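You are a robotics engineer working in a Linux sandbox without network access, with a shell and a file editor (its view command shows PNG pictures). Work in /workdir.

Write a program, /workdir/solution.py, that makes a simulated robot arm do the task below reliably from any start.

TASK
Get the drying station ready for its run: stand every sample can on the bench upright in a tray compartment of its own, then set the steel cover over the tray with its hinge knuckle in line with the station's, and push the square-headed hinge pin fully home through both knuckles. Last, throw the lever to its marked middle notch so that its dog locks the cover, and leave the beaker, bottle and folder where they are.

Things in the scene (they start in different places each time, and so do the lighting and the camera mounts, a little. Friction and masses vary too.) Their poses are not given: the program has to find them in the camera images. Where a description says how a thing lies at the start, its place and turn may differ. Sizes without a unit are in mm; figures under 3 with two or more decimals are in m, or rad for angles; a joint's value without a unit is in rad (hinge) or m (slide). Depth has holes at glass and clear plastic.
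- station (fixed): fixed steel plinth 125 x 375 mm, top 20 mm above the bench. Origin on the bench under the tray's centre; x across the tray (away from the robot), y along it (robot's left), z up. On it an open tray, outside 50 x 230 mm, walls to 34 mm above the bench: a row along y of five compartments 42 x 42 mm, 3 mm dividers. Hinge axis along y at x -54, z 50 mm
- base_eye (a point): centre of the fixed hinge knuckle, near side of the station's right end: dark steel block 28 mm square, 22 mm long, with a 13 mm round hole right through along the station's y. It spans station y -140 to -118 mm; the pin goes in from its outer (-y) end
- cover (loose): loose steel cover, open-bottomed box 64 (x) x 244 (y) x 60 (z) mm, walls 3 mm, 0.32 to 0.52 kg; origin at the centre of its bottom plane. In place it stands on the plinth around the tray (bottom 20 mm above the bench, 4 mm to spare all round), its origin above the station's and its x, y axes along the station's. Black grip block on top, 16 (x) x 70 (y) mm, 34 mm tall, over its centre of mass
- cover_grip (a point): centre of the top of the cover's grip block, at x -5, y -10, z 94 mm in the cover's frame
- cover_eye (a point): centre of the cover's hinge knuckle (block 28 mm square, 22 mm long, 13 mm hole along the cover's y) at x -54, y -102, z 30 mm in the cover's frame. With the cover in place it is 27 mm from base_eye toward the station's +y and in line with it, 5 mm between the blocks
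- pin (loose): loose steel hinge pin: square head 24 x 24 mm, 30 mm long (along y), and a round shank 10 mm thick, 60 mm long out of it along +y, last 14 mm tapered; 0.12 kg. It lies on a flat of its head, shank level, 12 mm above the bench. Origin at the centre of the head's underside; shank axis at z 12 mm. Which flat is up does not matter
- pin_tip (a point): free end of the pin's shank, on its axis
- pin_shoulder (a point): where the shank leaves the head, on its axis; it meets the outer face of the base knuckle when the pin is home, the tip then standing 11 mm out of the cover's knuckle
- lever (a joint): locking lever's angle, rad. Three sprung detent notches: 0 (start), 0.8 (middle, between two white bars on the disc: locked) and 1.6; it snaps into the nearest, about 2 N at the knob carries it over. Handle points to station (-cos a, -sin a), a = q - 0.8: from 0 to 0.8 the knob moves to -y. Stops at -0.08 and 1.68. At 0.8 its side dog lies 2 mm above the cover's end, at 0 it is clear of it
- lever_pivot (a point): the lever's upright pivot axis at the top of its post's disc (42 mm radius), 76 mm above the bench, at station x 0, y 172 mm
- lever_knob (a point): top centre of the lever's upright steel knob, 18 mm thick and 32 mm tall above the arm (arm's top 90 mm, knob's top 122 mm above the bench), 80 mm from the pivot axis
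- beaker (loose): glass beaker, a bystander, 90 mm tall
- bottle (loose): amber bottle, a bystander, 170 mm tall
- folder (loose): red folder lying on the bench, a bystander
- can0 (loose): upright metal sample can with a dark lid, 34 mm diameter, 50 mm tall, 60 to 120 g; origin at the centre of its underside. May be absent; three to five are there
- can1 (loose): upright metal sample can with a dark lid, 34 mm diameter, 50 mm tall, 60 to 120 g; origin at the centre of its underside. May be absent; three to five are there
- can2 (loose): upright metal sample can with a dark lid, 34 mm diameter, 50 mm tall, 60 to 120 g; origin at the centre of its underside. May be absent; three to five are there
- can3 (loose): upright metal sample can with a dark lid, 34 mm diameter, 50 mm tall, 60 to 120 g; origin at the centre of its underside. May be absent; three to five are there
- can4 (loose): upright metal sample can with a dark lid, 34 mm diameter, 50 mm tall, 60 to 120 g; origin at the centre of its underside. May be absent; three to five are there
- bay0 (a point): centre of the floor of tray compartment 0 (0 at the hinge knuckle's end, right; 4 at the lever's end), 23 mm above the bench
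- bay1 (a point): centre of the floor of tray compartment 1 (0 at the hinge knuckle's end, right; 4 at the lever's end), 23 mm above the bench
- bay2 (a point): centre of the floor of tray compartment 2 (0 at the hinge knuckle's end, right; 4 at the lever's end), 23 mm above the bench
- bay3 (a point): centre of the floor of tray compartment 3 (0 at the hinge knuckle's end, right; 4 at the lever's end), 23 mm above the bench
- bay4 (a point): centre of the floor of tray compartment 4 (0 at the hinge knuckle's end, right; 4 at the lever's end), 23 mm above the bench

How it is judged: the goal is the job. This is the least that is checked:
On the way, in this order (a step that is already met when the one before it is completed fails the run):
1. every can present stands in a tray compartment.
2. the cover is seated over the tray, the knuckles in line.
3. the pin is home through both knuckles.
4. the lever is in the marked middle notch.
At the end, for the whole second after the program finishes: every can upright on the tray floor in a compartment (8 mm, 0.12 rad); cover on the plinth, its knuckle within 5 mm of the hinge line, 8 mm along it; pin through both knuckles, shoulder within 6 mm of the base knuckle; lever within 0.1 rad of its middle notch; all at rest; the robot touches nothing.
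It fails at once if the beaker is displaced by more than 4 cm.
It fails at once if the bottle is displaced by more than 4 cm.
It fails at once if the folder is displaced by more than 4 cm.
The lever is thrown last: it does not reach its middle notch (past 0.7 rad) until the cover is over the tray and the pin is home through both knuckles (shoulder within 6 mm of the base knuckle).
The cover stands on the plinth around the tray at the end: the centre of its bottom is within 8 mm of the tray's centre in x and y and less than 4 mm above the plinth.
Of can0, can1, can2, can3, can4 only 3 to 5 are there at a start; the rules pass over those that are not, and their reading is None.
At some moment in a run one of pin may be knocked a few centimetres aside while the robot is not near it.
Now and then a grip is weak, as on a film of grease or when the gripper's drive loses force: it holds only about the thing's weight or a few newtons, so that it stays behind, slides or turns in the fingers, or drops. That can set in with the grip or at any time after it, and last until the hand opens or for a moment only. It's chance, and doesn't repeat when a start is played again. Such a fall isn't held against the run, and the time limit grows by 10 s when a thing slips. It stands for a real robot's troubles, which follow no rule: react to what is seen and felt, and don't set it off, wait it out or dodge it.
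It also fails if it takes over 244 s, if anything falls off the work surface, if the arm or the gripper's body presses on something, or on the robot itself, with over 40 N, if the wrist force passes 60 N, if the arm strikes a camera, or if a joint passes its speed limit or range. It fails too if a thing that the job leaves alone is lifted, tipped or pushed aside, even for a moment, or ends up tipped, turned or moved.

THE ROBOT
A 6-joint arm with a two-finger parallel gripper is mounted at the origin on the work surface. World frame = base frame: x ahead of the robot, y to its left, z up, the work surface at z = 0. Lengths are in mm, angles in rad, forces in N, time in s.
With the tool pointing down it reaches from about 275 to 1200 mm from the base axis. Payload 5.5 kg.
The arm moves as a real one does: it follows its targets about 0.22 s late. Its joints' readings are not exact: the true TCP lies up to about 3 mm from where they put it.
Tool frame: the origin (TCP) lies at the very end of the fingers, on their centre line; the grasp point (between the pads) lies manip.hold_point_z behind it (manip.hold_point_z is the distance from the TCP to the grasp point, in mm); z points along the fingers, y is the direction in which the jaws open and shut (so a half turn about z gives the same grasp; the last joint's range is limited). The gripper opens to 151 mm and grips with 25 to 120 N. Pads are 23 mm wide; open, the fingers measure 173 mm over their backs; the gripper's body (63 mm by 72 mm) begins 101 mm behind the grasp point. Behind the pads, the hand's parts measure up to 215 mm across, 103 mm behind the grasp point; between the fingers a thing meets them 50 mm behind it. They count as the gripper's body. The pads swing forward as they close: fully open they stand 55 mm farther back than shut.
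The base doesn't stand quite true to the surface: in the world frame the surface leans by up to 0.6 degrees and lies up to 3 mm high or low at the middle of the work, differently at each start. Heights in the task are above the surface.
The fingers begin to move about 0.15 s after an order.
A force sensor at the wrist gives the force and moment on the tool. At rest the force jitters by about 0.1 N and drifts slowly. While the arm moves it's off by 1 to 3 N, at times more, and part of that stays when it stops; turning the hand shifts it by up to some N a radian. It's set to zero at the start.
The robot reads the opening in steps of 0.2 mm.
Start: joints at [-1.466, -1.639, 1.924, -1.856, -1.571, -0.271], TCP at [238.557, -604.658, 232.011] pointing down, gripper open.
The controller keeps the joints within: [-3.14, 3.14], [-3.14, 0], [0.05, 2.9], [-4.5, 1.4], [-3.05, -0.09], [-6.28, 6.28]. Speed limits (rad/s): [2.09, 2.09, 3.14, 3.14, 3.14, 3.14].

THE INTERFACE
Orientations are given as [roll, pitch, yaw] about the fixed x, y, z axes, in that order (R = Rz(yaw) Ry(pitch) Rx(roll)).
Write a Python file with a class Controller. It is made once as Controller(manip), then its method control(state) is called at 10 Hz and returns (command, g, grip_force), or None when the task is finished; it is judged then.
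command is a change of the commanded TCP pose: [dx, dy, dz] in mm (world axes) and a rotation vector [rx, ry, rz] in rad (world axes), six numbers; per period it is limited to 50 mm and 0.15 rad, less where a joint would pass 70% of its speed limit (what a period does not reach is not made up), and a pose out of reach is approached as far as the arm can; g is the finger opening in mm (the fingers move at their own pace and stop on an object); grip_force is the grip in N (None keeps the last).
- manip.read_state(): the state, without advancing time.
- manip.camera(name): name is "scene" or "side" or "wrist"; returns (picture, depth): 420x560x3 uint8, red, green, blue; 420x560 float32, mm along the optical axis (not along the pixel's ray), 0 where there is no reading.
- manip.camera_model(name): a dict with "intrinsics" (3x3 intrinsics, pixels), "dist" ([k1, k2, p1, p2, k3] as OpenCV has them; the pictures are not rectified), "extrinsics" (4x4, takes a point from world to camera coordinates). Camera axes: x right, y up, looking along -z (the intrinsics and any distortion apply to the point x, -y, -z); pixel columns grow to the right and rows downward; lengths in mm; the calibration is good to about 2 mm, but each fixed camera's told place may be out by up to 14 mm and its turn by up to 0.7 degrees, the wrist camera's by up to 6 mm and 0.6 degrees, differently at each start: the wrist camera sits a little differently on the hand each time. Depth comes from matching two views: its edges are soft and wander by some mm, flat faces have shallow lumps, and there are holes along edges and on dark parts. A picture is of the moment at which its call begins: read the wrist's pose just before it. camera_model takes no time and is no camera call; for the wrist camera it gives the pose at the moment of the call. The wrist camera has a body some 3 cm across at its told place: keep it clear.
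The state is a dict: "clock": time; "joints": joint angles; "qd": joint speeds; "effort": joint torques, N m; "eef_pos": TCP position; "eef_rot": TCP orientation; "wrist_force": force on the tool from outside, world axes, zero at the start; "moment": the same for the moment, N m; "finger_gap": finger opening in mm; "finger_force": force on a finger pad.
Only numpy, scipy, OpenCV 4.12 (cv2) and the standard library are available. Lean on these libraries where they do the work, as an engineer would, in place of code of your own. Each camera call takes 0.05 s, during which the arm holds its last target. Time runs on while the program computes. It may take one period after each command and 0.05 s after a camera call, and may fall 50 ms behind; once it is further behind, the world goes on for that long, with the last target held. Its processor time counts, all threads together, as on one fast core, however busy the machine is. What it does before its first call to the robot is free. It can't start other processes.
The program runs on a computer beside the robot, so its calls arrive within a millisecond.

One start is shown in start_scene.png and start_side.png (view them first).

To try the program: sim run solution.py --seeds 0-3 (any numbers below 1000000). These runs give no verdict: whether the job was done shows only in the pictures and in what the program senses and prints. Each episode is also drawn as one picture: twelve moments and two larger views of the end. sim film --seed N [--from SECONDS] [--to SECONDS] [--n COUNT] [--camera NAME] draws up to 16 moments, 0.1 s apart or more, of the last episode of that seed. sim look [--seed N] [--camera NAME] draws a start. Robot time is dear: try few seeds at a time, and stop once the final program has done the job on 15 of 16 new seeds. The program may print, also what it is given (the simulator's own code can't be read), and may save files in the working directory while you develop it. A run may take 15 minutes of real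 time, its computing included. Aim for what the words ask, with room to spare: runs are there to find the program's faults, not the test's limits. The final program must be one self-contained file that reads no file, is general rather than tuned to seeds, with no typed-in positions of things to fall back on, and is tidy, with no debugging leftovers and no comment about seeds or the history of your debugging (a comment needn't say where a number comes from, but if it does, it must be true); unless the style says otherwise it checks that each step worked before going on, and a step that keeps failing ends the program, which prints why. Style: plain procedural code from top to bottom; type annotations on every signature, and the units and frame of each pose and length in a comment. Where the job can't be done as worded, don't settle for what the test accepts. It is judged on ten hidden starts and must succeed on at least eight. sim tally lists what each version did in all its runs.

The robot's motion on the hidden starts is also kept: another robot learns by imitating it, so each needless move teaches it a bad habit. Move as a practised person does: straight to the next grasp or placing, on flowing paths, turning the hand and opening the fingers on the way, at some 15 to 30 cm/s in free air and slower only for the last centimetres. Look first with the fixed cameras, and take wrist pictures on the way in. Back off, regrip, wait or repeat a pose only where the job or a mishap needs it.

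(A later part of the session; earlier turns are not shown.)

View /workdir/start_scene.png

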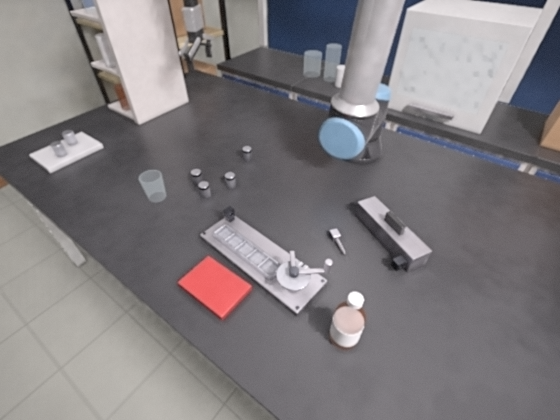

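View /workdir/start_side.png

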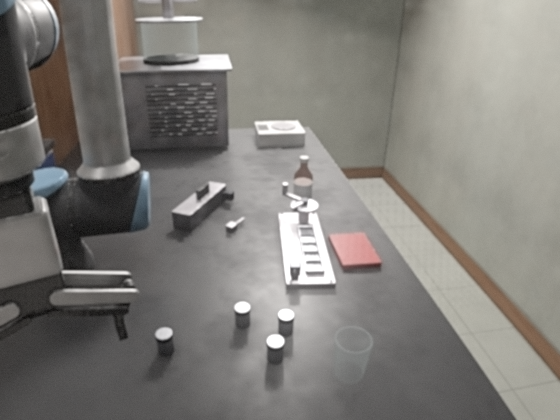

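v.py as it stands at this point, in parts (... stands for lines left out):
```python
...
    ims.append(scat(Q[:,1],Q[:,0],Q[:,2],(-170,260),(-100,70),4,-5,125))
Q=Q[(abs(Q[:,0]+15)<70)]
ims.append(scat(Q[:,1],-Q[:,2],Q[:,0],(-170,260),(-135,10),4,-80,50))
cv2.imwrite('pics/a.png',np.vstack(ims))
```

```bash
cd /workdir; cat > lg.py <<'E'
import sys,pickle,numpy as np
from u import tool
np.set_printoptions(precision=1,suppress=True,linewidth=200)
L=pickle.load(open(f'runs/{sys.argv[1]}.pkl','rb'))
for st,c,F,o,h in L['log']:
    if float(sys.argv[2])<=st['clock']<=float(sys.argv[3]):
        Fi=np.linalg.inv(F);print(f"{st['clock']:.2f}",(Fi@c)[:3,3],(Fi@tool(st))[:3,3],'F',F[:3,:3].T@st['wrist_force'],f"gap {st['finger_gap']:.1f} ff {st['finger_force']:.1f}",o,int(h))
E
cat > sh.py <<'E'
import sys
from u import *
L=pickle.load(open(f'runs/{sys.argv[1]}.pkl','rb'));t=[]
for k in map(int,sys.argv[2:]):
    c,st,m,im,d,F,M=L['shots'][k]
    P=cloud(m,d);Fi=np.linalg.inv(F);z=col(P@Fi[2,:3]+Fi[2,3],-10,160);z[d==0]=0
    t.append(np.hstack([cv2.putText(im[...,::-1].copy(),f"{k} {st['clock']:.1f}",(5,20),0,.7,(0,255,255),2),z]))
if len(t)>2:
    while len(t)%2:t.append(t[0]*0)
    t=[np.hstack(t[i:i+2]) for i in range(0,len(t),2)]
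cv2.imwrite('pics/a.png',np.vstack(t))
E
python3 lg.py 1113531 0 7.5; python3 lg.py 1113531 15.9 18; python3 sh.py 1113531 6 9 10 19
```

View /workdir/pics/a.png

View /workdir/pics/film_14_0.png

```text
0.00 [ 238.6 -604.7  232. ] [ 238.6 -604.7  232. ] F [0. 0. 0.] gap 150.7 ff 0.0 151.0 0
0.35 [-280.4 -628.7  226.9] [-285.  -635.6  231.9] F [-0.5 -0.1  0.7] gap 150.7 ff 0.0 52.0 0
0.45 [-270.7 -614.5  216.7] [-283.  -632.9  229.9] F [-0.6 -0.9  1.1] gap 146.3 ff 0.0 52.0 0
0.55 [-256.2 -593.2  201.4] [-277.7 -625.3  224.3] F [-1.1 -0.9 -0.1] gap 134.4 ff 0.0 52.0 0
0.65 [-241.6 -571.9  186.1] [-268.1 -611.9  214.6] F [-1.1  0.2  0.7] gap 118.7 ff 0.0 52.0 0
0.75 [-227.1 -550.5  170.8] [-255.8 -594.3  201.8] F [-1.7 -1.6  1. ] gap 100.0 ff 0.0 52.0 0
0.85 [-212.6 -529.2  155.5] [-242.2 -574.6  187.6] F [ 0.4 -1.3  0.1] gap 80.6 ff 0.0 52.0 0
1.00 [-197.8 -506.   139.6] [-223.  -543.7  166.8] F [ 0.2  0.4 -0.9] gap 56.4 ff 0.0 52.0 0
1.10 [-183.2 -485.1  123.9] [-211.1 -526.8  154.4] F [ 0.  -0.5  0.1] gap 52.0 ff 0.0 52.0 0
1.20 [-171.2 -467.9  107.1] [-198.  -508.3  140.5] F [ 0.9  0.8 -0.1] gap 52.0 ff 0.0 52.0 0
1.30 [-162.9 -456.    90.3] [-185.1 -490.   125.2] F [-0.4  0.1 -0.1] gap 52.0 ff 0.0 52.0 0
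1.45 [-154.3 -448.1   83.6] [-170.5 -468.1  104.1] F [ 0.4 -0.2 -0.8] gap 52.0 ff 0.0 52.0 0
1.55 [-151.  -446.4   79. ] [-163.  -458.7   94.2] F [ 0.4  1.  -0.4] gap 52.0 ff 0.0 52.0 0
1.65 [-149.8 -445.7   64.7] [-157.1 -452.4   86.3] F [0.8 1.  0.9] gap 52.0 ff 0.0 52.0 0
1.75 [-150.3 -446.    46.4] [-153.2 -449.1   76.7] F [0.6 0.8 0.6] gap 52.0 ff 0.0 52.0 0
1.85 [-150.7 -446.2   31.7] [-151.3 -447.6   63.5] F [ 1.  0. -0.] gap 52.0 ff 0.0 52.0 0
1.95 [-151.  -446.4   21.2] [-150.7 -446.9   48.9] F [ 1.2  0.2 -0.6] gap 52.0 ff 0.0 52.0 0
2.05 [-151.  -446.4   18. ] [-150.7 -446.7   35.9] F [ 1.1  0.1 -0.6] gap 52.0 ff 0.0 52.0 0
2.15 [-151.  -446.4   18. ] [-151.  -446.4   26.7] F [-0.1  0.3 -1.1] gap 52.0 ff 0.0 52.0 0
2.25 [-151.  -446.4   18. ] [-151.1 -446.3   21.8] F [ 0.3 -0.  -0.2] gap 52.0 ff 0.0 52.0 0
2.35 [-151.  -446.4   18. ] [-151.1 -446.3   19.6] F [ 0.3 -0.1 -0.3] gap 52.0 ff 0.0 52.0 0
2.45 [-151.  -446.4   18. ] [-151.1 -446.4   18.7] F [ 0.2  0.1 -0.2] gap 52.0 ff 0.0 52.0 0
2.55 [-151.  -446.4   18. ] [-151.  -446.4   18.3] F [ 0.3 -0.1 -0.2] gap 52.0 ff 0.0 0.0 0
2.65 [-151.  -446.4   18. ] [-151.  -446.4   18.1] F [ 0.5 -0.  -0.2] gap 45.7 ff 0.0 0.0 0
2.75 [-151.  -446.4   18. ] [-150.9 -446.7   18.3] F [ 1.5 -0.6  1.7] gap 32.4 ff 30.3 0.0 0
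2.85 [-151.  -446.4   18. ] [-150.8 -446.7   18.3] F [0.3 0.  4. ] gap 32.4 ff 30.7 0.0 0
2.95 [-151.  -446.4   28. ] [-151.  -446.5   18.5] F [ 0.4  0.1 -1.9] gap 32.4 ff 30.3 0.0 1
3.05 [-151.  -446.4   48. ] [-151.3 -446.1   22.1] F [ 0.3 -0.3 -2.3] gap 32.4 ff 30.3 0.0 1
3.15 [-151.  -446.4   76. ] [-151.3 -446.2   32.7] F [ 0.4  0.2 -3.1] gap 32.4 ff 30.3 0.0 1
3.25 [-151.  -446.4  101.6] [-151.  -446.5   50.9] F [ 0.4 -0.3 -1.7] gap 32.4 ff 30.3 0.0 1
3.35 [-151.  -446.4  120.6] [-150.7 -447.    73.4] F [ 0.2 -1.2 -0.8] gap 32.4 ff 30.3 0.0 1
3.50 [-148.4 -436.9  138.6] [-150.4 -446.9  104.4] F [ 0.5 -0.8 -1.2] gap 32.4 ff 30.3 0.0 1
3.60 [-143.3 -418.9  151.2] [-149.5 -442.9  120.2] F [-0.7 -1.3 -1.8] gap 32.4 ff 30.3 0.0 1
3.70 [-136.8 -395.6  155.5] [-146.7 -433.   134.6] F [-0.1 -1.7  0. ] gap 32.4 ff 30.3 0.0 1
3.80 [-129.2 -368.7  153.9] [-141.9 -416.9  145.2] F [ 0.4 -1.4  0.5] gap 32.4 ff 30.3 0.0 1
3.90 [-121.6 -341.7  152.2] [-135.7 -395.5  150.4] F [ 0.4 -1.1 -1.3] gap 32.4 ff 30.3 0.0 1
4.00 [-114.  -314.8  150.6] [-128.7 -371.   151.9] F [-0.7  0.  -1. ] gap 32.4 ff 30.3 0.0 1
4.10 [-106.4 -287.8  148.9] [-121.4 -345.2  151.5] F [ 0.6 -0.7 -0.9] gap 32.4 ff 30.3 0.0 1
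4.20 [ -98.8 -260.9  147.2] [-113.8 -318.7  150.4] F [ 1.1 -0.8 -0.3] gap 32.4 ff 30.3 0.0 1
4.30 [ -91.2 -233.9  147. ] [-106.3 -291.9  149. ] F [ 0.6 -0.5 -0.7] gap 32.4 ff 30.3 0.0 1
4.40 [ -83.6 -207.   147. ] [ -98.7 -265.1  147.9] F [-0.6  0.1 -1.2] gap 32.4 ff 30.3 0.0 1
4.50 [ -76. -180.  147.] [ -91.1 -238.2  147.4] F [ 0.3 -0.1 -1.9] gap 32.4 ff 30.3 0.0 1
4.60 [ -68.4 -153.1  147. ] [ -83.5 -211.4  147.1] F [ 0.7  0.4 -1.2] gap 32.4 ff 30.3 0.0 1
4.70 [ -60.8 -126.1  147. ] [ -75.9 -184.5  147. ] F [ 0.1 -1.2 -0.8] gap 32.4 ff 30.3 0.0 1
4.80 [-53.2 -99.2 147. ] [ -68.4 -157.6  147. ] F [-0.  -0.7 -1.6] gap 32.4 ff 30.3 0.0 1
4.90 [-45.6 -72.2 147. ] [ -60.8 -130.8  146.9] F [ 0.9 -0.8 -0.8] gap 32.4 ff 30.3 0.0 1
5.00 [-38.  -45.3 147. ] [ -53.2 -103.9  147. ] F [ 1.1 -0.7 -1.1] gap 32.4 ff 30.3 0.0 1
5.10 [-30.4 -18.4 147. ] [-45.6 -77.  147. ] F [-0.8 -0.1 -2.1] gap 32.4 ff 30.3 0.0 1
5.20 [-22.8   8.6 147. ] [-38.1 -50.1 147.1] F [ 0.6 -1.2 -2. ] gap 32.4 ff 30.3 0.0 1
5.35 [-21.3  32.2 144.9] [-36.2 -15.8 150.1] F [ 0.2 -0.1 -0. ] gap 32.4 ff 30.3 0.0 1
5.45 [-12.6  55.8 139.6] [-29.2   5.9 148.3] F [-0.3 -0.4 -0.5] gap 32.4 ff 30.3 0.0 1
5.55 [ -6.2  73.3 134.3] [-21.3  28.3 144.7] F [0.3 0.7 0.2] gap 32.4 ff 30.3 0.0 1
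5.70 [ -1.9  84.3 129.6] [-11.3  56.1 139.1] F [ 0.6  0.3 -0.5] gap 32.4 ff 30.3 0.0 1
5.80 [  0.   89.6 123.8] [ -6.7  69.4 134.8] F [ 0.9  0.5 -0.7] gap 32.4 ff 30.3 0.0 1
5.90 [  0.8  91.7 108.5] [ -3.3  79.3 129.5] F [ 0.6 -0.2  0.4] gap 32.4 ff 30.3 0.0 1
6.00 [ 0.6 91.1 89.3] [ -0.9  85.7 120.6] F [1.1 1.2 0.5] gap 32.4 ff 30.3 0.0 1
6.10 [ 0.4 90.6 73.7] [  0.2  88.8 107.1] F [ 0.6  0.8 -0.3] gap 32.4 ff 30.3 0.0 1
6.20 [ 0.3 90.2 61.8] [ 0.5 89.9 91.7] F [ 0.2  0.  -1. ] gap 32.4 ff 30.3 0.0 1
6.30 [ 0.2 89.9 53.7] [ 0.4 90.2 77.5] F [-0.3 -0.8 -1.5] gap 32.4 ff 30.3 0.0 1
6.40 [ 0.1 89.7 47.7] [ 0.3 90.1 65.9] F [ 0.1 -0.1 -2.1] gap 32.4 ff 30.3 0.0 1
6.50 [ 0.  89.6 43.3] [ 0.1 89.9 56.9] F [-0.4 -0.3 -1.7] gap 32.4 ff 30.3 0.0 1
6.60 [ 0.  89.6 43.3] [-0.  89.7 50.2] F [ 0.1 -0.4 -1.7] gap 32.4 ff 30.3 0.0 1
6.70 [ 0.  89.6 43.3] [-0.1 89.7 46.3] F [ 0.8  0.1 -1.3] gap 32.4 ff 30.3 0.0 1
6.80 [ 0.  89.6 43.3] [-0.1 89.6 44.5] F [ 0.1 -0.1 -1.2] gap 32.4 ff 30.3 0.0 1
6.90 [ 0.  89.6 43.3] [-0.1 89.6 43.8] F [ 0.1 -0.1 -0.8] gap 32.4 ff 30.3 48 0
7.00 [ 0.  89.6 43.3] [-0.  89.6 43.5] F [0.1 0.1 0.1] gap 38.8 ff 0.0 48 0
7.10 [ 0.  89.6 43.3] [ 0.  89.6 43.4] F [0.2 0.1 0.1] gap 48.0 ff 0.0 48 0
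7.25 [ 0.4 90.1 54.5] [ 0.3 90.1 44.8] F [ 0.1  0.  -1.1] gap 48.0 ff 0.0 52.0 0
7.35 [ 0.4 90.1 74.5] [ 0.1 90.1 48.6] F [ 0.6 -0.  -1. ] gap 51.8 ff 0.0 52.0 0
7.45 [ 0.4 90.1 97.6] [ 0.2 90.1 59.1] F [-0.2  0.7 -1.3] gap 52.0 ff 0.0 52.0 0
15.95 [ -11.7 -259.4   18. ] [ -11.8 -259.4   21.3] F [ 0.3  0.2 -0.4] gap 52.0 ff 0.0 52.0 0
16.05 [ -11.7 -259.4   18. ] [ -11.8 -259.4   19.4] F [ 0.3 -0.2 -0.1] gap 52.0 ff 0.0 52.0 0
16.15 [ -11.7 -259.4   18. ] [ -11.7 -259.4   18.6] F [ 0.3 -0.  -0.1] gap 52.0 ff 0.0 0.0 0
16.25 [ -11.7 -259.4   18. ] [ -11.7 -259.4   18.2] F [ 0.4 -0.1 -0.1] gap 45.7 ff 0.0 0.0 0
16.35 [ -11.7 -259.4   18. ] [ -11.5 -259.6   18.4] F [ 2.2 -0.6  2.2] gap 32.4 ff 30.3 0.0 0
16.45 [ -11.7 -259.4   18. ] [ -11.4 -259.6   18.4] F [-0.4  0.3  5.1] gap 32.4 ff 30.9 0.0 0
16.55 [ -11.7 -259.4   28. ] [ -11.6 -259.5   18.6] F [ 0.   0.1 -1.9] gap 32.4 ff 30.4 0.0 1
16.65 [ -11.7 -259.4   48. ] [ -12.  -259.3   22.1] F [ 0.4 -0.  -1.9] gap 33.6 ff 5.3 0.0 1
16.75 [ -11.7 -259.4   75.9] [ -12.  -259.3   32.7] F [-0.2  0.1 -1.8] gap 33.6 ff 3.5 0.0 1
16.85 [ -11.7 -259.4   97.4] [ -11.6 -259.5   50.8] F [ 0.7 -0.4 -0.2] gap 30.0 ff 0.0 0.0 1
17.00 [ -11.6 -259.4  116.8] [ -10.9 -259.9   80.3] F [ 0.3 -0.3  0.2] gap 0.2 ff 0.0 0.0 1
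```

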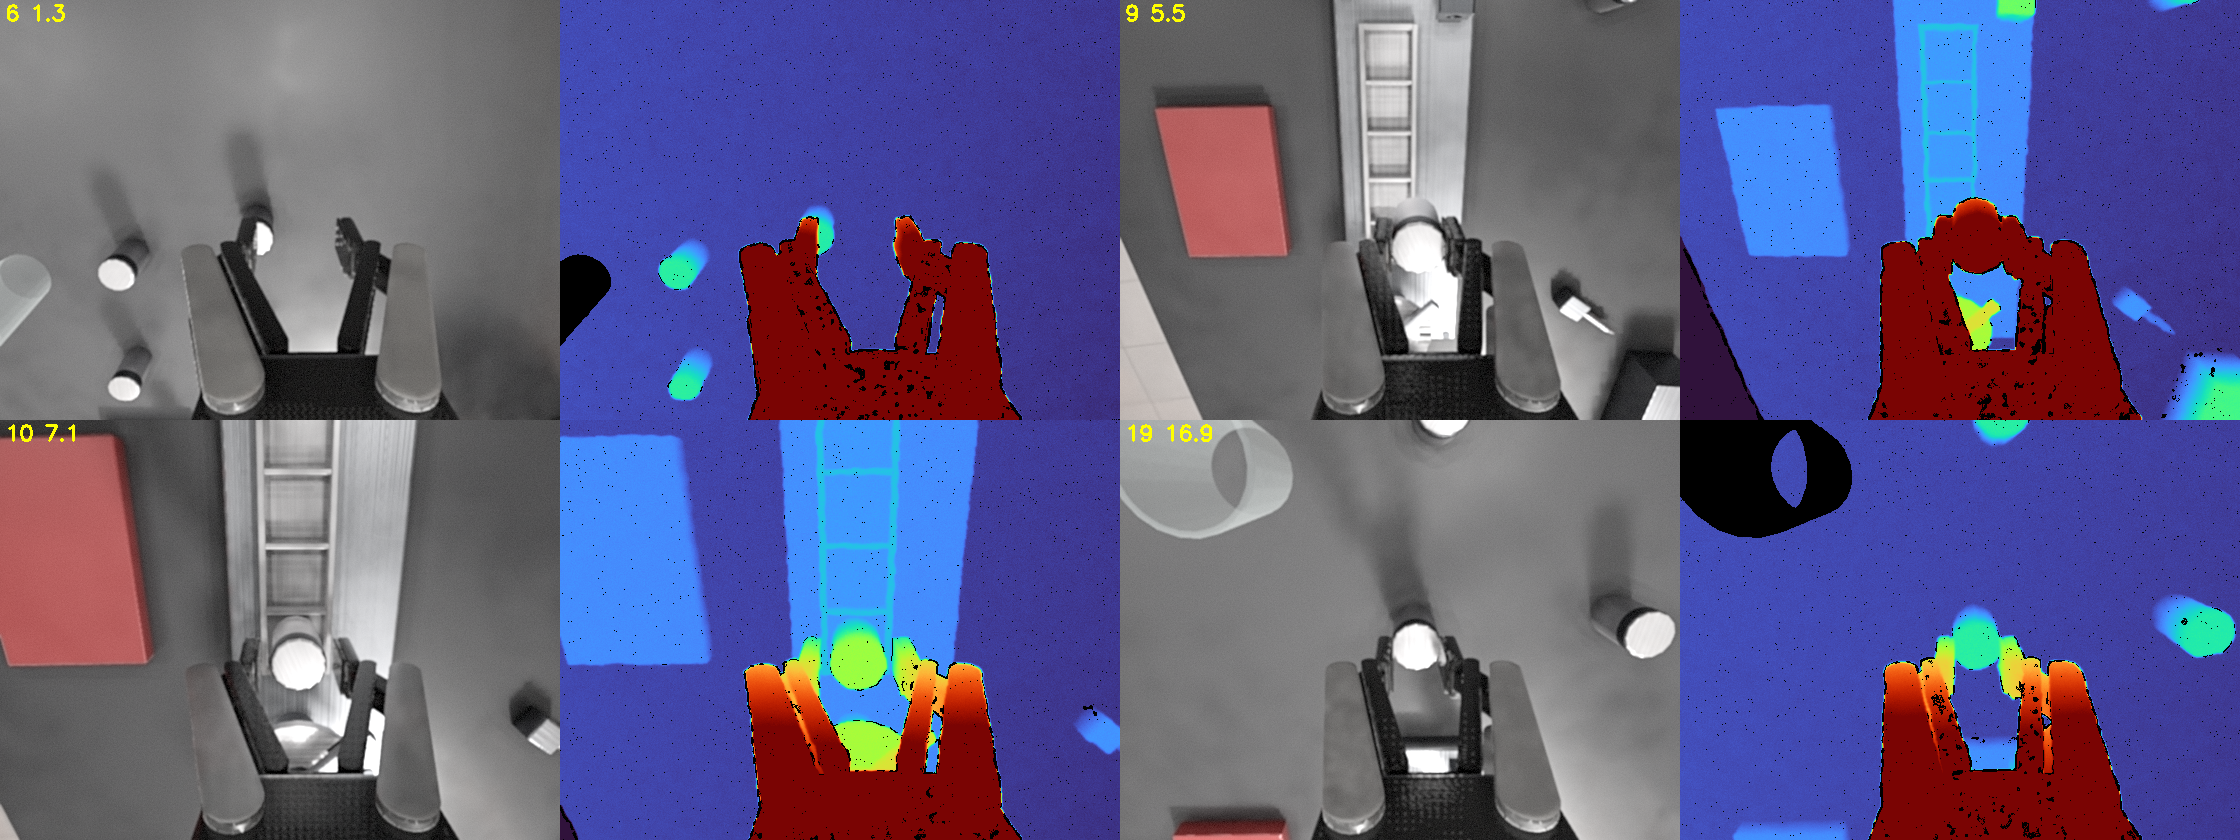

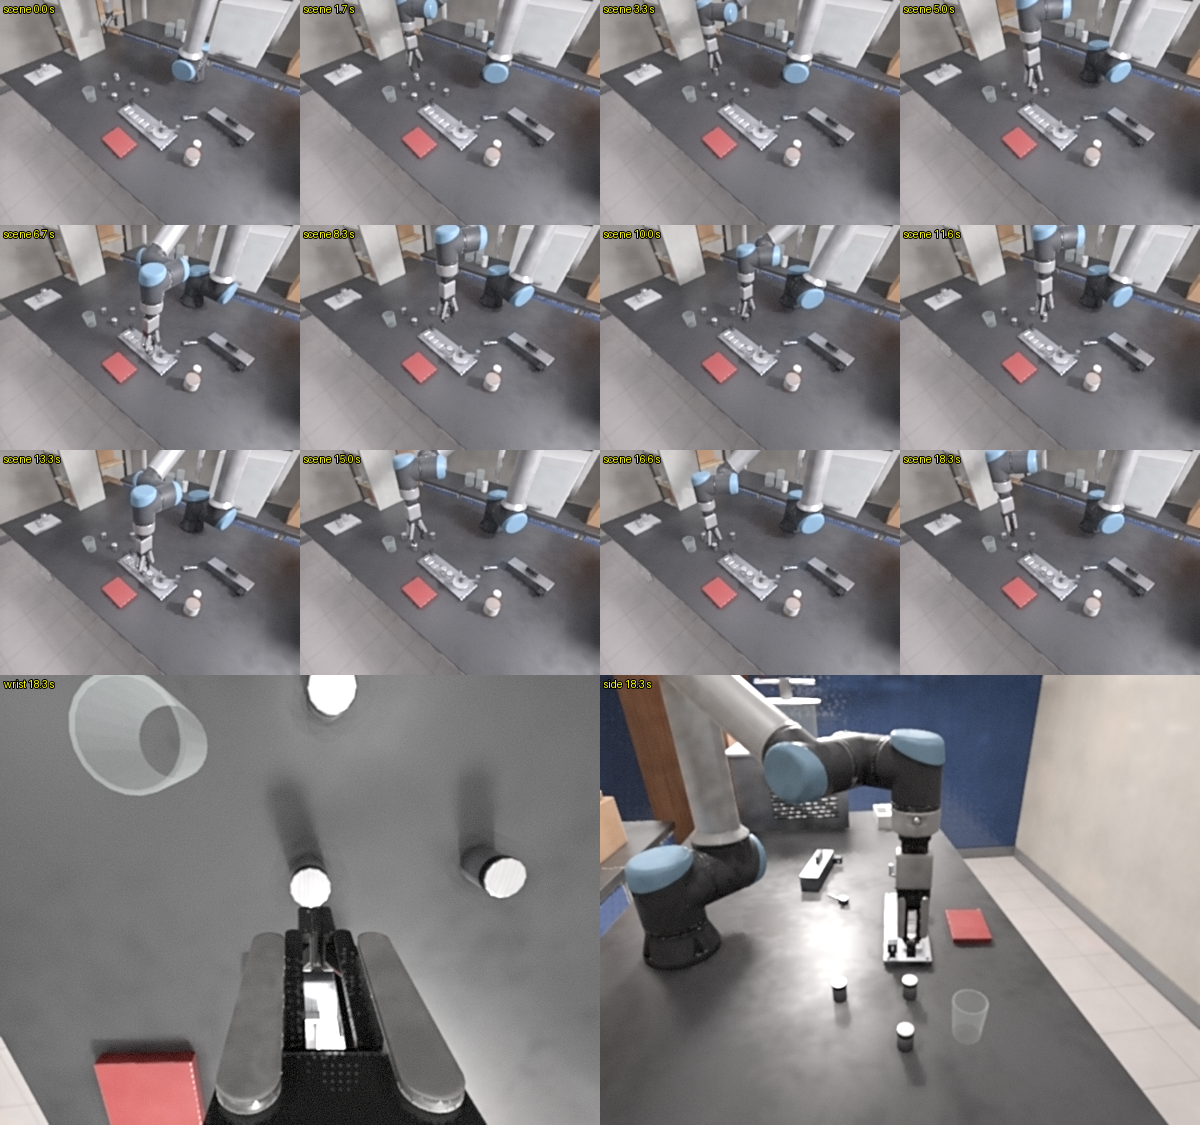

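```bash
cd /workdir; python3 - <<'E'
s=open('p1.py').read()
def rep(a,b):
    global s
    assert s.count(a)==1,(a,s.count(a))
    s=s.replace(a,b)
def cut(a,b,new):
    global s
    i=s.index(a);j=s.index(b,i) if b else len(s)
    s=s[:i]+new+s[j:]
rep('''def apply(pose''','''def turned(pose: Array, pivot: Array, turn: Array) -> Array:
    """A pose after a turn (rotation vector, rad) about a pivot (mm), both in its own frame."""
    return pose @ twist(pivot, turn) @ pose_at(*-pivot)


def apply(pose''')
rep('''def tilt_of(''','''def wrapped(angle: float) -> float:
    """The same angle between -pi and pi, rad."""
    return (angle + np.pi) % (2 * np.pi) - np.pi


def tilt_of(''')
rep('''    """Angle between a pose's z axis and its parent frame's, rad."""
    return float(np.arccos(np.clip(pose[2, 2], -1, 1)))''','''    """Angle between a pose's z axis and the vertical line, rad."""
    return float(np.arccos(min(abs(pose[2, 2]), 1)))''')
rep('''def surface_distance(''','''def corners(shape: Array) -> Array:
    """Corners of the boxes around a shape's parts, mm, in its own frame."""
    return np.array([[part[i], part[j], part[k]] for part in shape
                     for i in (0, 1) for j in (2, 3) for k in (4, 5)])


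def surface_distance(''')
rep('''IN_FINGERS =''','''SWIVEL = np.array([0, 0, 0, 0, 0, 0.3])
IN_FINGERS =''')
rep('''LEVER_LOCKED = 0.8                                      # rad
''','''LEVER_LOCKED = 0.8                                      # rad

# Points of the things (mm, each in its own frame).
CAN_MIDDLE = np.array([0.0, 0, 25])
COVER_TOP = np.array([0.0, 0, 60])
COVER_EYE = np.array([-54.0, -102, 30])
PIN_MIDDLE = np.array([0.0, 0, 12])
PIN_SHOULDER = np.array([0.0, 15, 12])
PIN_TIP = np.array([0.0, 75, 12])
''')
rep('''    pin: Array | None = None                            # pose; None if held or not known
''','''    pin: Array | None = None                            # pose; None if held or not known
    lever: float = 0.0                                  # rad
''')
rep("(LEVER, lever_pose(0))] + tray_cans(rig) + rig.bystanders","(LEVER, lever_pose(rig.lever))] + tray_cans(rig) + rig.bystanders")
rep("others = [(LEVER, lever_pose(0))]","others = [(LEVER, lever_pose(rig.lever))]")
rep("The things that stay where they are until the lever is thrown.","The station with its lever and the cans in its tray, and the bystanders.")
rep('''    picture: Array | None = None                        # the latest wrist picture
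''','''    shades: Array | None = None                         # grey levels of the latest wrist points
''')
rep("rig.picture, depth =","picture, depth =")
rep("    seen = seen[keep & wanted]\n","    seen, rig.shades = seen[keep & wanted], picture[..., 1][keep & wanted]\n")
cut('def find_load','def in_work_area','''def find_load(load: Load, tool: Array, points: Array) -> Array:
    """Pose of the load among points taken at a TCP pose; it may have slid or turned in the hand."""
    expected = tool @ load.pose
    points = points[norm(points - tool[:3, 3], axis=1) < np.abs(load.shape).max() + 40]
    pose = fit(points, load.shape, expected, IN_FINGERS, 8)
    around = close_to(points, load.shape, pose, 8).sum()
    if support(points, load.shape, pose) > max(600, 0.6 * around):
        return pose
    pads = np.array([0.0, 0, -12])                      # mm, tool frame
    guesses = [turned(tool @ pose_at(z=slide), pads, np.array([0, pitch, 0])) @ load.pose
               for slide in (0, 16) for pitch in (-1.0, -0.5, 0, 0.5, 1.0)]
    return best_fit(thinned(points, 2500), load.shape, guesses, IN_FINGERS, 14, 2)


''')
cut('def find_cover','def find_beaker','''def find_cover(rig: Rig, points: Array, fallen: bool) -> Array:
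    """Pose of the cover among the fixed cameras' points; if it has fallen it may lie aslant."""
    points = without(layer(points, 7, 175), [(STATION, pose_at()), (LEVER, lever_pose(rig.lever))]
                     + rig.bystanders, 6)
    guesses = slab_guesses(layer(points, 54, 175), (0, 0))
    if not guesses:
        raise GiveUp("the cover is not in sight")
    points = points[norm(points[:, :2] - guesses[0][:2, 3], axis=1) < 170]
    cover = best_fit(points, COVER, guesses, SLIDE, 20, 4)
    if fallen and support(points, COVER, cover, 4) < 0.7 * close_to(points, COVER, cover, 40).sum():
        top = np.median(points[norm(points[:, :2] - guesses[0][:2, 3], axis=1) < 30, 2])
        guesses = [turned(pose_at(z=top - 65) @ guess, COVER_TOP, np.array([pitch, roll, 0]))
                   for guess in guesses for pitch in (-0.35, 0, 0.35) for roll in (-0.3, 0.3)]
        cover = best_fit(points, COVER, guesses, ANYHOW, 25, 4)
    if cover[2, 2] < 0.7 or support(points, COVER, cover, 4) < 0.45 * close_to(points, COVER, cover, 40).sum():
        raise GiveUp("the cover has fallen over and cannot be gripped by its block")
    return cover


def find_cans(points: Array) -> list[Array]:
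    """Poses of the cans among the fixed cameras' loose points, all taken to stand upright.

    One that has fallen gets only its place and the height of its top; a wrist picture does the rest.
    """
    cans = []
    for x, y, _ in clumps(layer(points, 29, 110), 18, 50):
        top = np.percentile(points[norm(points[:, :2] - [x, y], axis=1) < 15, 2], 90)
        standing = abs(top - 50) < 6
        cans.append(fit(points, CAN, pose_at(x, y), SLIDE_ROUND) if standing else pose_at(x, y, top - 50))
    return cans


def find_fallen_can(rig: Rig, points: Array, guess: Array) -> Array | None:
    """Pose of a can that lies any way near a guess, in the latest wrist points; None if none does."""
    others = [thing for thing in all_things(rig) if thing[0] is not CAN] + tray_cans(rig)
    near = points[norm(points[:, :2] - apply(guess, CAN_MIDDLE)[:2], axis=1) < 48]
    near = without(layer(near, 7, 110), others, 3)
    if len(near) < 150:
        return None
    x, y = np.median(near[:, :2], axis=0)
    top = np.percentile(near[:, 2], 97)
    guesses = [turned(pose_at(x, y, top - rise - 25, yaw), CAN_MIDDLE, np.array([tilt, 0, 0]))
               for tilt, rise, yaws in ((0, 25, [0]), (0.7, 29, np.arange(4) * np.pi / 2),
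                                        (np.pi / 2, 17, np.arange(4) * np.pi / 4)) for yaw in yaws]
    can = best_fit(thinned(near, 600), CAN, guesses, ANYHOW, 15, 2)
    if support(near, CAN, can) < 150:
        return None
    lid_is_ahead = can[2, 2] > 0
    if tilt_of(can) > 1.0:                              # the lid is the end with the dark rim
        skin = close_to(points, CAN, can, 2)
        along = apply(inv(can), points[skin])[:, 2] - 25
        ahead, behind = (np.median(np.r_[rig.shades[skin][np.abs(along - end) < 2.5], 128])
                         for end in (21, -21))
        lid_is_ahead = ahead < behind
    return can if lid_is_ahead else turned(can, CAN_MIDDLE, np.array([np.pi, 0, 0]))


def find_pin(points: Array, least: int) -> Array | None:
    """Pose of the pin, lying any way among loose points, if at least `least` of them show it."""
    for x, y, _ in clumps(thinned(layer(points, 18, 110), 1500), 15, 10)[:3]:
        near = points[norm(points[:, :2] - [x, y], axis=1) < 90]
        top = np.percentile(near[norm(near[:, :2] - [x, y], axis=1) < 13, 2], 85)
        flat = abs(top - 24) < 4
        pitches = [0.0] if flat else [-0.4, 0.0, 0.4]
        guesses = [turned(pose_at(x, y, 0 if flat else top - 24, yaw), PIN_MIDDLE, np.array([pitch, 0, 0]))
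                   for yaw in np.arange(0, 2 * np.pi, 0.2) for pitch in pitches]
        shank = thinned(near[norm(near[:, :2] - [x, y], axis=1) > 25], 400)
        guess = max(guesses, key=lambda pose: close_to(shank, PIN[1:], pose, 5).sum())
        pin = fit(near, PIN, guess, SLIDE if flat else ANYHOW)
        if support(near, PIN, pin, 3) > least:
            return pin
    return None


''')
cut('    rig.cover = find_cover(loose',None,'''    find_loose_things(rig, points, False)
    if not 3 <= len(rig.cans) <= len(BAYS):
        raise GiveUp(f"{len(rig.cans)} cans were seen, where three to five should be")


def find_loose_things(rig: Rig, points: Array, fallen: bool) -> None:
    """Note where the cover, the cans outside the tray and the pin are, from the fixed cameras."""
    if not cover_is_seated(rig):
        rig.cover = find_cover(rig, points, fallen)
    points = loose_points(rig, points, [(COVER, rig.cover)], 8)
    if not cover_is_seated(rig):
        rig.cans = find_cans(without(points, placed(PIN, rig.pin), 8))
    pin = find_pin(without(points, [(CAN, can) for can in rig.cans], 12), 50)
    rig.pin = rig.pin if pin is None else pin


def cover_is_seated(rig: Rig) -> bool:
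    """Whether the cover was last seen on the plinth around the tray, its knuckle at the hinge."""
    if rig.cover is None:
        return False
    off = apply(rig.cover, corners(COVER[:1])) - apply(COVER_SEAT, corners(COVER[:1]))
    return bool(np.abs(off[:, :2]).max() < 6 and np.abs(off[:, 2]).max() < 5)


def pin_is_home(rig: Rig) -> bool:
    """Whether the pin was last seen through both knuckles with its shoulder at the base knuckle."""
    if rig.pin is None:
        return False
    off = apply(rig.pin, PIN_SHOULDER) - apply(PIN_HOME, PIN_SHOULDER)
    return bool(abs(off[1]) < 2.5 and norm(off) < 6 and rig.pin[1, 1] > 0.98)
''')
rep('''    return without(layer(points, 7, 135), fixtures(rig) + also, margin)''','''    return without(layer(points, 7, 110), fixtures(rig) + also, margin)''')
rep('''COVER_EYE = np.array([-54.0, -102, 30])
''','')
open('p1.py','w').write(s)

s=open('p2.py').read()
rep("ARCH = 25.0 ","ARCH = 20.0 ")
rep('''    yaw = (yaw_of(goal) - yaw_of(commanded(rig)) + np.pi) % (2 * np.pi) - np.pi
    lag = (yaw_of(commanded(rig)) - yaw_of(measured(rig)) + np.pi) % (2 * np.pi) - np.pi
''','''    yaw = wrapped(yaw_of(goal) - yaw_of(commanded(rig)))
    lag = wrapped(yaw_of(commanded(rig)) - yaw_of(measured(rig)))
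''')
cut('def passing_height','def travel','''def hand_outline(opening: float) -> Array:
    """Points around the fingers, links, body and camera (mm, tool frame) at an opening in mm."""
    half = opening / 2
    sections = [(12, half + 11, 0), (12, half + 11, -25), (13, half + 18, -52), (21, half + 35, -66),
                (21, half / 2 + 38, -105), (32, 42, -125), (45, 45, -240)]      # |x|, |y|, z
    hand = [[a * x, b * y, z] for x, y, z in sections for a in (-1, 0, 1) for b in (-1, 1)]
    pads = [[x, b * half, 0] for x in (-12, 0, 12) for b in (-1, 1)]
    return np.array(hand + pads + [[112, -7, -205]], float)


def clearance(things: list[Thing], tool: Array, opening: float) -> float:
    """Least distance (mm) from the bench and things to the hand at a TCP pose and opening (mm)."""
    hand = apply(tool, hand_outline(opening))
    gaps = [surface_distance(shape, apply(inv(pose), hand)).min() for shape, pose in things]
    return min(gaps + [hand[:, 2].min() + 6])           # the bench is known better than the things


def within_reach(rig: Rig, tool: Array) -> bool:
    """Whether the arm can take up a TCP pose without a steep hand or the wrist near the base."""
    wrist = apply(rig.frame @ tool, np.array([0.0, 0, -400]))
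    return bool(tool[2, 2] < -0.57 and 270 < norm(wrist[:2]) < 1050)


def passing_height(rig: Rig, goal: Array) -> float:
    """TCP height (mm) at which the hand and its load clear everything on the way to a TCP pose."""
    body = hand_outline(rig.load.width if rig.load else rig.opening)
    if rig.load:
        body = np.vstack([body, apply(rig.load.pose, corners(rig.load.shape))])
    body = np.vstack([body @ tool[:3, :3].T for tool in (commanded(rig), goal)])
    radius, hang = norm(body[:, :2], axis=1) + 10, -body[:, 2]
    path = np.linspace(commanded(rig)[:3, 3], goal[:3, 3], 50)
    height = 30 + hang.max()
    for shape, pose in all_things(rig):
        for part in shape[:, None]:
            heights = apply(pose, corners(part))[:, 2]
            path[:, 2] = heights.mean()
            passing = radius > surface_distance(part, apply(inv(pose), path)).min()
            if passing.any():
                height = max(height, heights.max() + hang[passing].max())
    return height + HEADROOM


''')
cut('def approach','def rise','''def approach(rig: Rig, goal: Array, slow_zone: float, slow_speed: float, speed: float = 220.0) -> Steps:
    """Go straight to a TCP pose at up to `speed` mm/s, the last `slow_zone` mm at `slow_speed`.

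    A touch stops the move. Returns how far (mm) short of the pose that happened, or 0.
    """
    unloaded = rig.state["wrist_force"]
    for _ in range(150):
        offset, turn = goal[:3, 3] - commanded(rig)[:3, 3], turn_left(rig, goal)
        short = norm(goal[:3, 3] - measured(rig)[:3, 3])
        if norm(rig.state["wrist_force"] - unloaded) > TOUCH:
            rig.velocity = capped((measured(rig) - commanded(rig))[:3, 3] / PERIOD, 300)
            yield from tick(rig, rig.velocity.copy(), STILL)
            rig.velocity = np.zeros(3)
            return short
        if norm(offset) < 0.05 and norm(turn) < 0.005 and short < 2:
            return 0.0
        top = min(speed, np.sqrt(slow_speed ** 2 + BRAKING * max(norm(offset) - slow_zone, 0)))
        yield from tick(rig, closing_rate(offset, top, BRAKING), closing_rate(turn, SPIN, SPIN_BRAKING))
    raise Mishap("the hand did not get there")


''')
rep('''STILL = np''','''TOUCH = 10.0                                            # N
STILL = np''')
cut('''    yield from travel(rig, pose @ hold, comm''','''    rig.opening = 0.0''','''    goal = pose @ hold
    entry = goal @ pose_at(z=-35)
    yield from travel(rig, entry, max(min(passing_height(rig, entry), commanded(rig)[2, 3]), entry[2, 3]))
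    short = (yield from approach(rig, entry, 0, 80)) if tilt_of(goal) > 0.1 else 0.0
    if short or (yield from approach(rig, goal, 5, 80)) > 4:
        raise Mishap("the fingers touched something on the way down")
''')
cut('def carry','class Controller','''def carry(rig: Rig, target: Array) -> Steps:
    """Bring the load over a target pose, checking both with the wrist camera on the way."""
    height = passing_height(rig, target @ inv(rig.load.pose))
    yield from rise(rig, height - HEADROOM / 2)
    for within in (110, 25, 0.5):
        wrist_points(rig)
        goal = target @ inv(rig.load.pose)
        if not within_reach(rig, goal):
            raise Mishap("it has turned too far in the fingers")
        yield from travel(rig, goal, passing_height(rig, goal), within)


def set_down(rig: Rig, target: Array, slow_zone: float, slow_speed: float) -> Steps:
    """Carry the load to a target pose and lower it, the last `slow_zone` mm at `slow_speed` mm/s."""
    for _ in range(3):
        yield from carry(rig, target)
        goal = target @ inv(rig.load.pose)
        if clearance(fixtures(rig), goal, rig.load.width + 12) < 0:
            raise Mishap("the hand has no room to set it down")
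        if (yield from approach(rig, goal, slow_zone, slow_speed)) < 4:
            return
    raise Mishap("it does not go down into its place")


def put_aside(rig: Rig) -> Steps:
    """Lay the load on the nearest free part of the bench, with the hand upright."""
    tool = hand_down(0, 0, 0, -np.pi / 2 if rig.load.shape is CAN else yaw_of(commanded(rig)))
    body = apply(tool @ rig.load.pose, corners(rig.load.shape))
    spots = np.mgrid[-400:-100:20, -400:400:20, 10:11].reshape(3, -1).T.astype(float)
    spots = spots[norm(apply(rig.frame, spots), axis=1) > 400]
    room = np.min([surface_distance(shape, apply(inv(pose), spots)) for shape, pose in all_things(rig)], axis=0)
    wanted = norm(body[:, :2], axis=1).max() + 60
    x, y, _ = spots[np.argmax(20 * np.minimum(room, wanted) - norm(spots - commanded(rig)[:3, 3], axis=1))]
    goal = pose_at(x, y, max(1 - body[:, 2].min(), 4)) @ tool
    yield from travel(rig, goal, passing_height(rig, goal))
    yield from approach(rig, goal, 10, 50)
    yield from release(rig, rig.load.width + 18)


# ---------------------------------------------------------------- the four steps

# How each thing is held: the TCP pose in the thing's frame, mm.
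CAN_HOLD = hand_down(0, 0, 18, -np.pi / 2)
COVER_HOLD = hand_down(-5, -10, 66, np.pi / 2)
PIN_HOLD = hand_down(0, -1, 4, np.pi / 2)


def plan_can_grasp(rig: Rig, can: Array) -> tuple[Array, Array]:
    """The can's pose turned about its axis, and a TCP pose in that frame, that leave the hand room.

    The hand leans against the axis of a lying can, so that standing it up swings it only half way.
    """
    options = []
    for lean, effort in ((0, 0), (np.pi / 8, 6), (np.pi / 4, 8), (np.pi / 2, 16)):
        pivot = np.array([0.0, 0, 25 if lean > 1 else 30])
        hold = CAN_HOLD if lean == 0 else twist(pivot, np.array([lean, 0, 0])) @ hand_down(0, 0, -7, -np.pi / 2)
        for yaw in np.radians(np.arange(0, 360, 15)):
            pose = can @ pose_at(yaw=yaw)
            if within_reach(rig, pose @ hold):
                swivel = abs(wrapped(yaw_of(pose @ hold) - yaw_of(CAN_HOLD)))
                options.append((effort + 1.5 * swivel + 6 * tilt_of(pose @ hold) + 10 * abs(pose[2, 0]), pose, hold))
    others = [(shape, pose) for shape, pose in all_things(rig) if pose is not rig.cans[0]]
    best, cheapest = None, np.inf
    for cost, pose, hold in sorted(options, key=lambda option: option[0]):
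        if cost < cheapest:
            room = clearance(others, pose @ hold, rig.opening)
            cost += max(12 - room, 0) + 5 * max(3 - room, 0)
            if room > -2 and cost < cheapest:
                best, cheapest = (pose, hold), cost
    if best is None:
        raise Mishap("there is no room for the hand at the can")
    return best


def bay_of(can: Array) -> int | None:
    """Number of the bay on whose floor a can with this pose stands upright, if any."""
    return next((number for number, bay in enumerate(BAYS)
                 if can[2, 2] > 0.99 and (np.abs(can - bay)[:3, 3] < [7, 7, 4]).all()), None)


def load_can(rig: Rig) -> Steps:
    """Move the nearest loose can to the farthest free bay that is needed."""
    rig.cans.sort(key=lambda can: norm(can[:2, 3] - commanded(rig)[:2, 3]))
    rig.opening, rig.grip = 52.0, 30.0
    can, hold = rig.cans[0], CAN_HOLD
    if can[2, 3] == 0:
        can, hold = plan_can_grasp(rig, can)
    height = passing_height(rig, can @ hold)
    for within in (110, 12):
        yield from travel(rig, can @ hold, height, within)
        points = wrist_points(rig)
        seen = fit(points, CAN, can, SLIDE_ROUND, 18)
        standing = can[2, 3] == 0 and support(points, CAN[:, :], seen) > 200
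        can = seen if standing else can
    if not standing:
        yield from travel(rig, can @ hold @ pose_at(x=-45), height + ARCH)
        yield from pause(rig, 0.3)
        can = find_fallen_can(rig, wrist_points(rig), can)
        if can is None:
            raise Mishap("the can is not where it was")
        if bay_of(can) is not None:
            rig.cans.pop(0)
            rig.filled.append(bay_of(can))
            return
        rig.cans[0] = can
        can, hold = plan_can_grasp(rig, can)
    yield from grasp(rig, CAN, can, hold, 34)
    rig.cans.pop(0)
    if tilt_of(hold) > 1:
        yield from put_aside(rig)
        rig.cans.insert(0, pose_at(*measured(rig)[:2, 3], -16))
        return

    free = [number for number in range(len(BAYS)) if number not in rig.filled]
    bay = free[min(len(rig.cans), len(free) - 1)]
    yield from set_down(rig, pose_at(z=0.5) @ BAYS[bay], 14, 60)
    yield from release(rig, 48)
    points = wrist_points(rig)
    can = fit(without(points, fixtures(rig), 2), CAN, BAYS[bay], ANYHOW, 14)
    if bay_of(can) != bay or support(points, CAN, can) < 400:
        raise Mishap("the can does not stand in its bay")
    rig.filled.append(bay)


def seat_cover(rig: Rig) -> Steps:
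    """Set the cover over the tray."""
    rig.opening, rig.grip = 40.0, 45.0
    height = passing_height(rig, rig.cover @ COVER_HOLD)
    for within in (110, 12):
        yield from travel(rig, rig.cover @ COVER_HOLD @ pose_at(z=-35), height, within)
        points = wrist_points(rig)
        seen = fit(points, COVER, rig.cover, SLIDE if rig.cover[2, 3] == 0 else ANYHOW, 18)
        found = support(points, COVER, seen) > 1000
        rig.cover = seen if found else rig.cover
    if not found:
        raise Mishap("the cover is not where it was")
    if cover_is_seated(rig):
        return
    yield from grasp(rig, COVER, rig.cover, COVER_HOLD, 16)
    rig.cover = None

    yield from set_down(rig, COVER_SEAT, 18, 45)
    yield from release(rig, 40)
    rig.cover = COVER_SEAT
    points = wrist_points(rig)
    cover = fit(without(points, [(STATION, pose_at())], 2), COVER, COVER_SEAT, ANYHOW, 14)
    rig.cover = cover if support(points, COVER, cover) > 1000 else None
    if not cover_is_seated(rig):
        raise Mishap("the cover is not seated")


def look_for_pin(rig: Rig) -> Array | None:
    """Pose of the pin near where it was last seen, from a wrist picture; None if it is not there."""
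    points = wrist_points(rig)
    points = points[norm(points[:, :2] - rig.pin[:2, 3], axis=1) < 170]
    if rig.pin[2, 3] == 0:
        pin = fit(points, PIN, rig.pin, SLIDE, 12)
        if support(points, PIN[:1], pin) > 200 and support(points, PIN[1:], pin) > 150:
            return pin
    points = loose_points(rig, points, [(COVER, rig.cover)], 2.5)
    if rig.pin[2, 3] != 0:
        pin = fit(points, PIN, rig.pin, ANYHOW, 14)
        if support(points, PIN, pin) > max(250, 0.7 * close_to(points, PIN, pin, 12).sum()):
            return pin
    return find_pin(points, 300)


def insert_pin(rig: Rig) -> Steps:
    """Push the pin home through both knuckles."""
    rig.opening, rig.grip = 38.0, 30.0
    find_loose_things(rig, fixed_points(rig), False)
    if rig.pin is None:
        raise Mishap("the pin is not in sight")
    for within in (70, 8, 0.5):
        goal = rig.pin @ PIN_HOLD @ pose_at(z=-35)
        yield from travel(rig, goal, passing_height(rig, goal), within)
        seen = look_for_pin(rig)
        steady = seen is not None and norm((seen - rig.pin)[:3, 3]) < 8
        rig.pin = rig.pin if seen is None else seen
        if steady and within < 10:
            break
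    if seen is None:
        raise Mishap("the pin is not where it was")
    if pin_is_home(rig):
        return
    yield from grasp(rig, PIN, rig.pin, PIN_HOLD, 24)
    x, y, z = apply(inv(PIN_HOME), apply(rig.pin, PIN_TIP)) - PIN_SHOULDER      # tip from the hole's mouth
    rig.pin = None

    if np.hypot(x, z) < 9 and y > -3:
        yield from approach(rig, PIN_HOME @ pose_at(y=y - 60) @ inv(rig.load.pose), 0, 30, 30)
    else:
        lined_up = PIN_HOME @ pose_at(y=-70)
        yield from carry(rig, lined_up)
        yield from approach(rig, lined_up @ inv(rig.load.pose), 0, 60)
    for _ in range(3):
        wrist_points(rig)
        if (yield from approach(rig, PIN_HOME @ pose_at(y=2) @ inv(rig.load.pose), 6, 12, 55)) < 6:
            break
        yield from approach(rig, commanded(rig) @ pose_at(x=-12), 0, 40, 40)
    rig.pin = measured(rig) @ rig.load.pose
    yield from release(rig, 38)
    seen = look_for_pin(rig)
    rig.pin = rig.pin if seen is None else seen
    if seen is None or not pin_is_home(rig):
        raise Mishap("the pin is not home")


def throw_lever(rig: Rig) -> Steps:
    """Take the knob between the pads and lead it round to the middle notch."""
    cage = hand_down(-80, 0, 100, np.pi)                # TCP pose, lever's frame
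    rig.opening = 36.0
    goal = lever_pose(rig.lever) @ cage
    height = passing_height(rig, goal)
    yield from travel(rig, goal, height, 30)
    wrist_points(rig)
    yield from travel(rig, goal, height)
    if (yield from approach(rig, goal, 5, 80)):
        raise Mishap("the fingers touched something at the knob")
    rig.opening = 20.0
    for share in (1 - np.cos(np.linspace(0, np.pi, 12)[1:])) / 2:
        goal = lever_pose(rig.lever + share * (LEVER_LOCKED - rig.lever)) @ cage
        yield from tick(rig, (goal - commanded(rig))[:3, 3] / PERIOD, turn_left(rig, goal) / PERIOD)
        if norm(rig.state["wrist_force"]) > 25:
            raise Mishap("the lever is blocked")
    yield from approach(rig, goal, 5, 80)
    yield from release(rig, 36)
    rig.lever = LEVER_LOCKED
    yield from rise(rig, 140)
    yield from pause(rig, 0.4)
    rig.lever = find_lever(wrist_points(rig))
    if abs(rig.lever - LEVER_LOCKED) > 0.07:
        raise Mishap("the lever is not in its middle notch")


def find_lever(points: Array) -> float:
    """The lever's angle (rad) among wrist points."""
    notches = [lever_pose(angle) for angle in (0, LEVER_LOCKED, 2 * LEVER_LOCKED)]
    lever = best_fit(layer(points, 84, 130), LEVER, notches, SWIVEL, 15, 2)
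    return yaw_of(lever) + LEVER_LOCKED


def next_step(rig: Rig) -> Callable[[Rig], Steps] | None:
    """The first step that is still to be done."""
    if not cover_is_seated(rig):
        return load_can if rig.cans else seat_cover
    if not pin_is_home(rig):
        return insert_pin
    return throw_lever if abs(rig.lever - LEVER_LOCKED) > 0.07 else None


def recover(rig: Rig) -> Steps:
    """After a mishap: empty the hand, lift it out of the way, let things settle and look again."""
    if rig.load:
        yield from put_aside(rig)
    else:
        rig.opening = max(rig.opening, 52.0 if rig.grip < 40 else 40.0)
        yield from pause(rig, 0.3)
    yield from rise(rig, max(passing_height(rig, commanded(rig)), 100))
    yield from pause(rig, 0.7)
    find_loose_things(rig, fixed_points(rig), True)


def job(rig: Rig) -> Steps:
    """The whole task, from the first look to the last check."""
    calibrate_wrist_camera(rig)
    survey(rig)
    failures = Counter()
    while (step := next_step(rig)) is not None:
        progress = (step, len(rig.filled))
        try:
            yield from step(rig)
        except Mishap as reason:
            print(f"{rig.state['clock']:.1f} s, {step.__name__}: {reason}")
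            failures[progress] += 1
            if failures[progress] == 5:
                raise GiveUp(f"{step.__name__} keeps failing") from reason
            yield from recover(rig)


''')
open('p2.py','w').write(s)
s=open('p1.py').read()
rep("from collections.abc import Generator","from collections import Counter\nfrom collections.abc import Callable, Generator")
open('p1.py','w').write(s)
s=open('tail.py').read()
rep("'pin',_P(s.rig.pin))","'pin',_P(s.rig.pin),'lever',round(s.rig.lever,3),'weak',[round(l[0]['clock'],1) for k,l in zip(_L['log'],_L['log'][1:]) if l[4] and l[0]['finger_force']<18<=k[0]['finger_force']])")
rep("if globals()[k] is s)","if np.shares_memory(globals()[k],s))")
open('tail.py','w').write(s)
E
sh mk.sh; cp p1.py /tmp/p1.py; sed -i 's/^from p1 import/from solution import/; s/station_things(rig)/fixtures(rig)/; /for b in rig.bystanders/d' off.py;  OMP_NUM_THREADS=1 python3 off.py 0 12; time sim run dev.py --seeds 0-3
```

```text
0 t [140.8  51.1 378.1] st [617.8 -20.6  -9. ] cover [-329.3  381.7  173.9] pin [-216.   179.6   56.9] 209 cans [415, 446, 387, 328, 190] 3
1 t [113.9  50.6 365.6] st [ 691.2 -108.1   -7.3] cover [-241.7  447.3  129.8] pin [-225.6  118.1   18.1] 120 cans [431, 339, 323, 287] 3
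2 t [114.3  50.5 367. ] st [638.3  -3.4   1.5] cover [-210.1  266.2  139.4] pin [-156.6   45.8   -0.1] 190 cans [405, 306, 349, 332] 3
3 t [114.7  54.3 379.8] st [688.1  47.5   7.6] cover [-243.4  416.2  141.5] pin [-155.6  -48.9  -33.3] 197 cans [485, 403, 407, 325] 3
4 t [117.   53.3 343.6] st [528.9  38.   -6.8] cover [-183.9  377.7  165.5] pin [-143.4   96.    12.6] 134 cans [397, 363, 360] 3
5 t [126.9  51.9 385.2] st [645.    5.7  -3.4] cover [-300.1  396.6  133.3] pin [-210.4   56.3   18.1] 204 cans [467, 364, 395, 345, 310] 3
6 t [113.7  54.6 392.4] st [666.8   4.2  -1.9] cover [-132.   248.6  153.6] pin [-149.7   10.9  -30.4] 131 cans [356, 292, 196, 266, 206] 3
7 t [127.8  57.6 407.5] st [658.4 -54.6  -4.6] cover [-241.4  387.   160.6] pin [-171.2  -84.2  -33.5] 158 cans [442, 428, 342, 350] 3
8 t [140.2  50.9 425.8] st [616.1 -83.    4.6] cover [-216.8  379.   146.2] pin [-144.3  156.    -8.4] 165 cans [445, 433, 415, 403, 340] 3
9 t [114.2  55.6 412.8] st [578.1 -37.8  -6.1] cover [-230.9  312.4  148.5] pin [-150.3  154.4   24.3] 203 cans [539, 448, 370, 454, 310] 3
10 t [144.2  50.7 340.6] st [649.2  14.4   5.2] cover [-274.2  292.4  138.3] pin [-198.1   37.9  -44.7] 121 cans [491, 381, 357, 317] 3
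11 t [122.6  56.  375.7] st [ 595.7 -105.    -7.9] cover [-245.7  452.5 -178.5] pin [-155.5  -35.1   19.8] 188 cans [498, 404, 342, 325] 3
seed 0: stopped at 62.35 s: the program stopped with an error, or used up its computing time (62.35 s, 0.05 s of it while the program computed)
  peaks (forces smoothed over 0.04 s; joint_speed as a share of its limit): {'wrist_N': 10.77, 'joint_speed': 0.41}
  printed:
    Traceback (most recent call last):
      File "/workdir/dev.py", line 1141, in control
        _pk.dump(_L,open(f'runs/{s.key}.pkl','wb'));open(f'runs/{s.key}.txt','w').write('\n'.join(_L['ev'])+'\n')
        ~~~~~~~~^^^^^^^^^^^^^^^^^^^^^^^^^^^^^^^^^^^
    OSError: [Errno 27] File too large
    10.3 s, g: it slipped out of the fingers
    39.9 s, g: it slipped out of the fingers
    47.5 s, g: the cover is not seated
seed 1: stopped at 70.70 s: the program stopped with an error, or used up its computing time (70.7 s)
  peaks (forces smoothed over 0.04 s; joint_speed as a share of its limit): {'wrist_N': 13.91, 'joint_speed': 0.46}
  printed:
    Traceback (most recent call last):
      File "/workdir/dev.py", line 1141, in control
        _pk.dump(_L,open(f'runs/{s.key}.pkl','wb'));open(f'runs/{s.key}.txt','w').write('\n'.join(_L['ev'])+'\n')
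        ~~~~~~~~^^^^^^^^^^^^^^^^^^^^^^^^^^^^^^^^^^^
    OSError: [Errno 27] File too large
    34.6 s, g: the cover is not seated
    42.8 s, g: the pin is not home
    56.5 s, g: the pin is not home
seed 2: stopped at 50.04 s: the force at the wrist passed 60 N (50.04 s)
  peaks (forces smoothed over 0.04 s; joint_speed as a share of its limit): {'wrist_N': 63.64, 'joint_speed': 0.51}
  printed:
    34.3 s, g: the cover is not seated
    43.5 s, g: the pin is not home
seed 3: stopped at 54.90 s: the program stopped with an error, or used up its computing time (54.9 s)
  peaks (forces smoothed over 0.04 s; joint_speed as a share of its limit): {'wrist_N': 9.69, 'joint_speed': 0.48}
  printed:
    Traceback (most recent call last):
      File "/workdir/dev.py", line 1141, in control
        _pk.dump(_L,open(f'runs/{s.key}.pkl','wb'));open(f'runs/{s.key}.txt','w').write('\n'.join(_L['ev'])+'\n')
        ~~~~~~~~^^^^^^^^^^^^^^^^^^^^^^^^^^^^^^^^^^^
    OSError: [Errno 27] File too large
    16.6 s, g: it slipped out of the fingers
    36.9 s, g: the cover is not seated
    45.5 s, g: the pin is not home
seed 0 drawn, picture: /workdir/pics/film_18_0.png
seed 1 drawn, picture: /workdir/pics/film_18_1.png
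seed 2 drawn, picture: /workdir/pics/film_18_2.png
seed 3 drawn, picture: /workdir/pics/film_18_3.png
4 run

real	3m34.870s
user	0m0.069s
sys	0m0.017s
```

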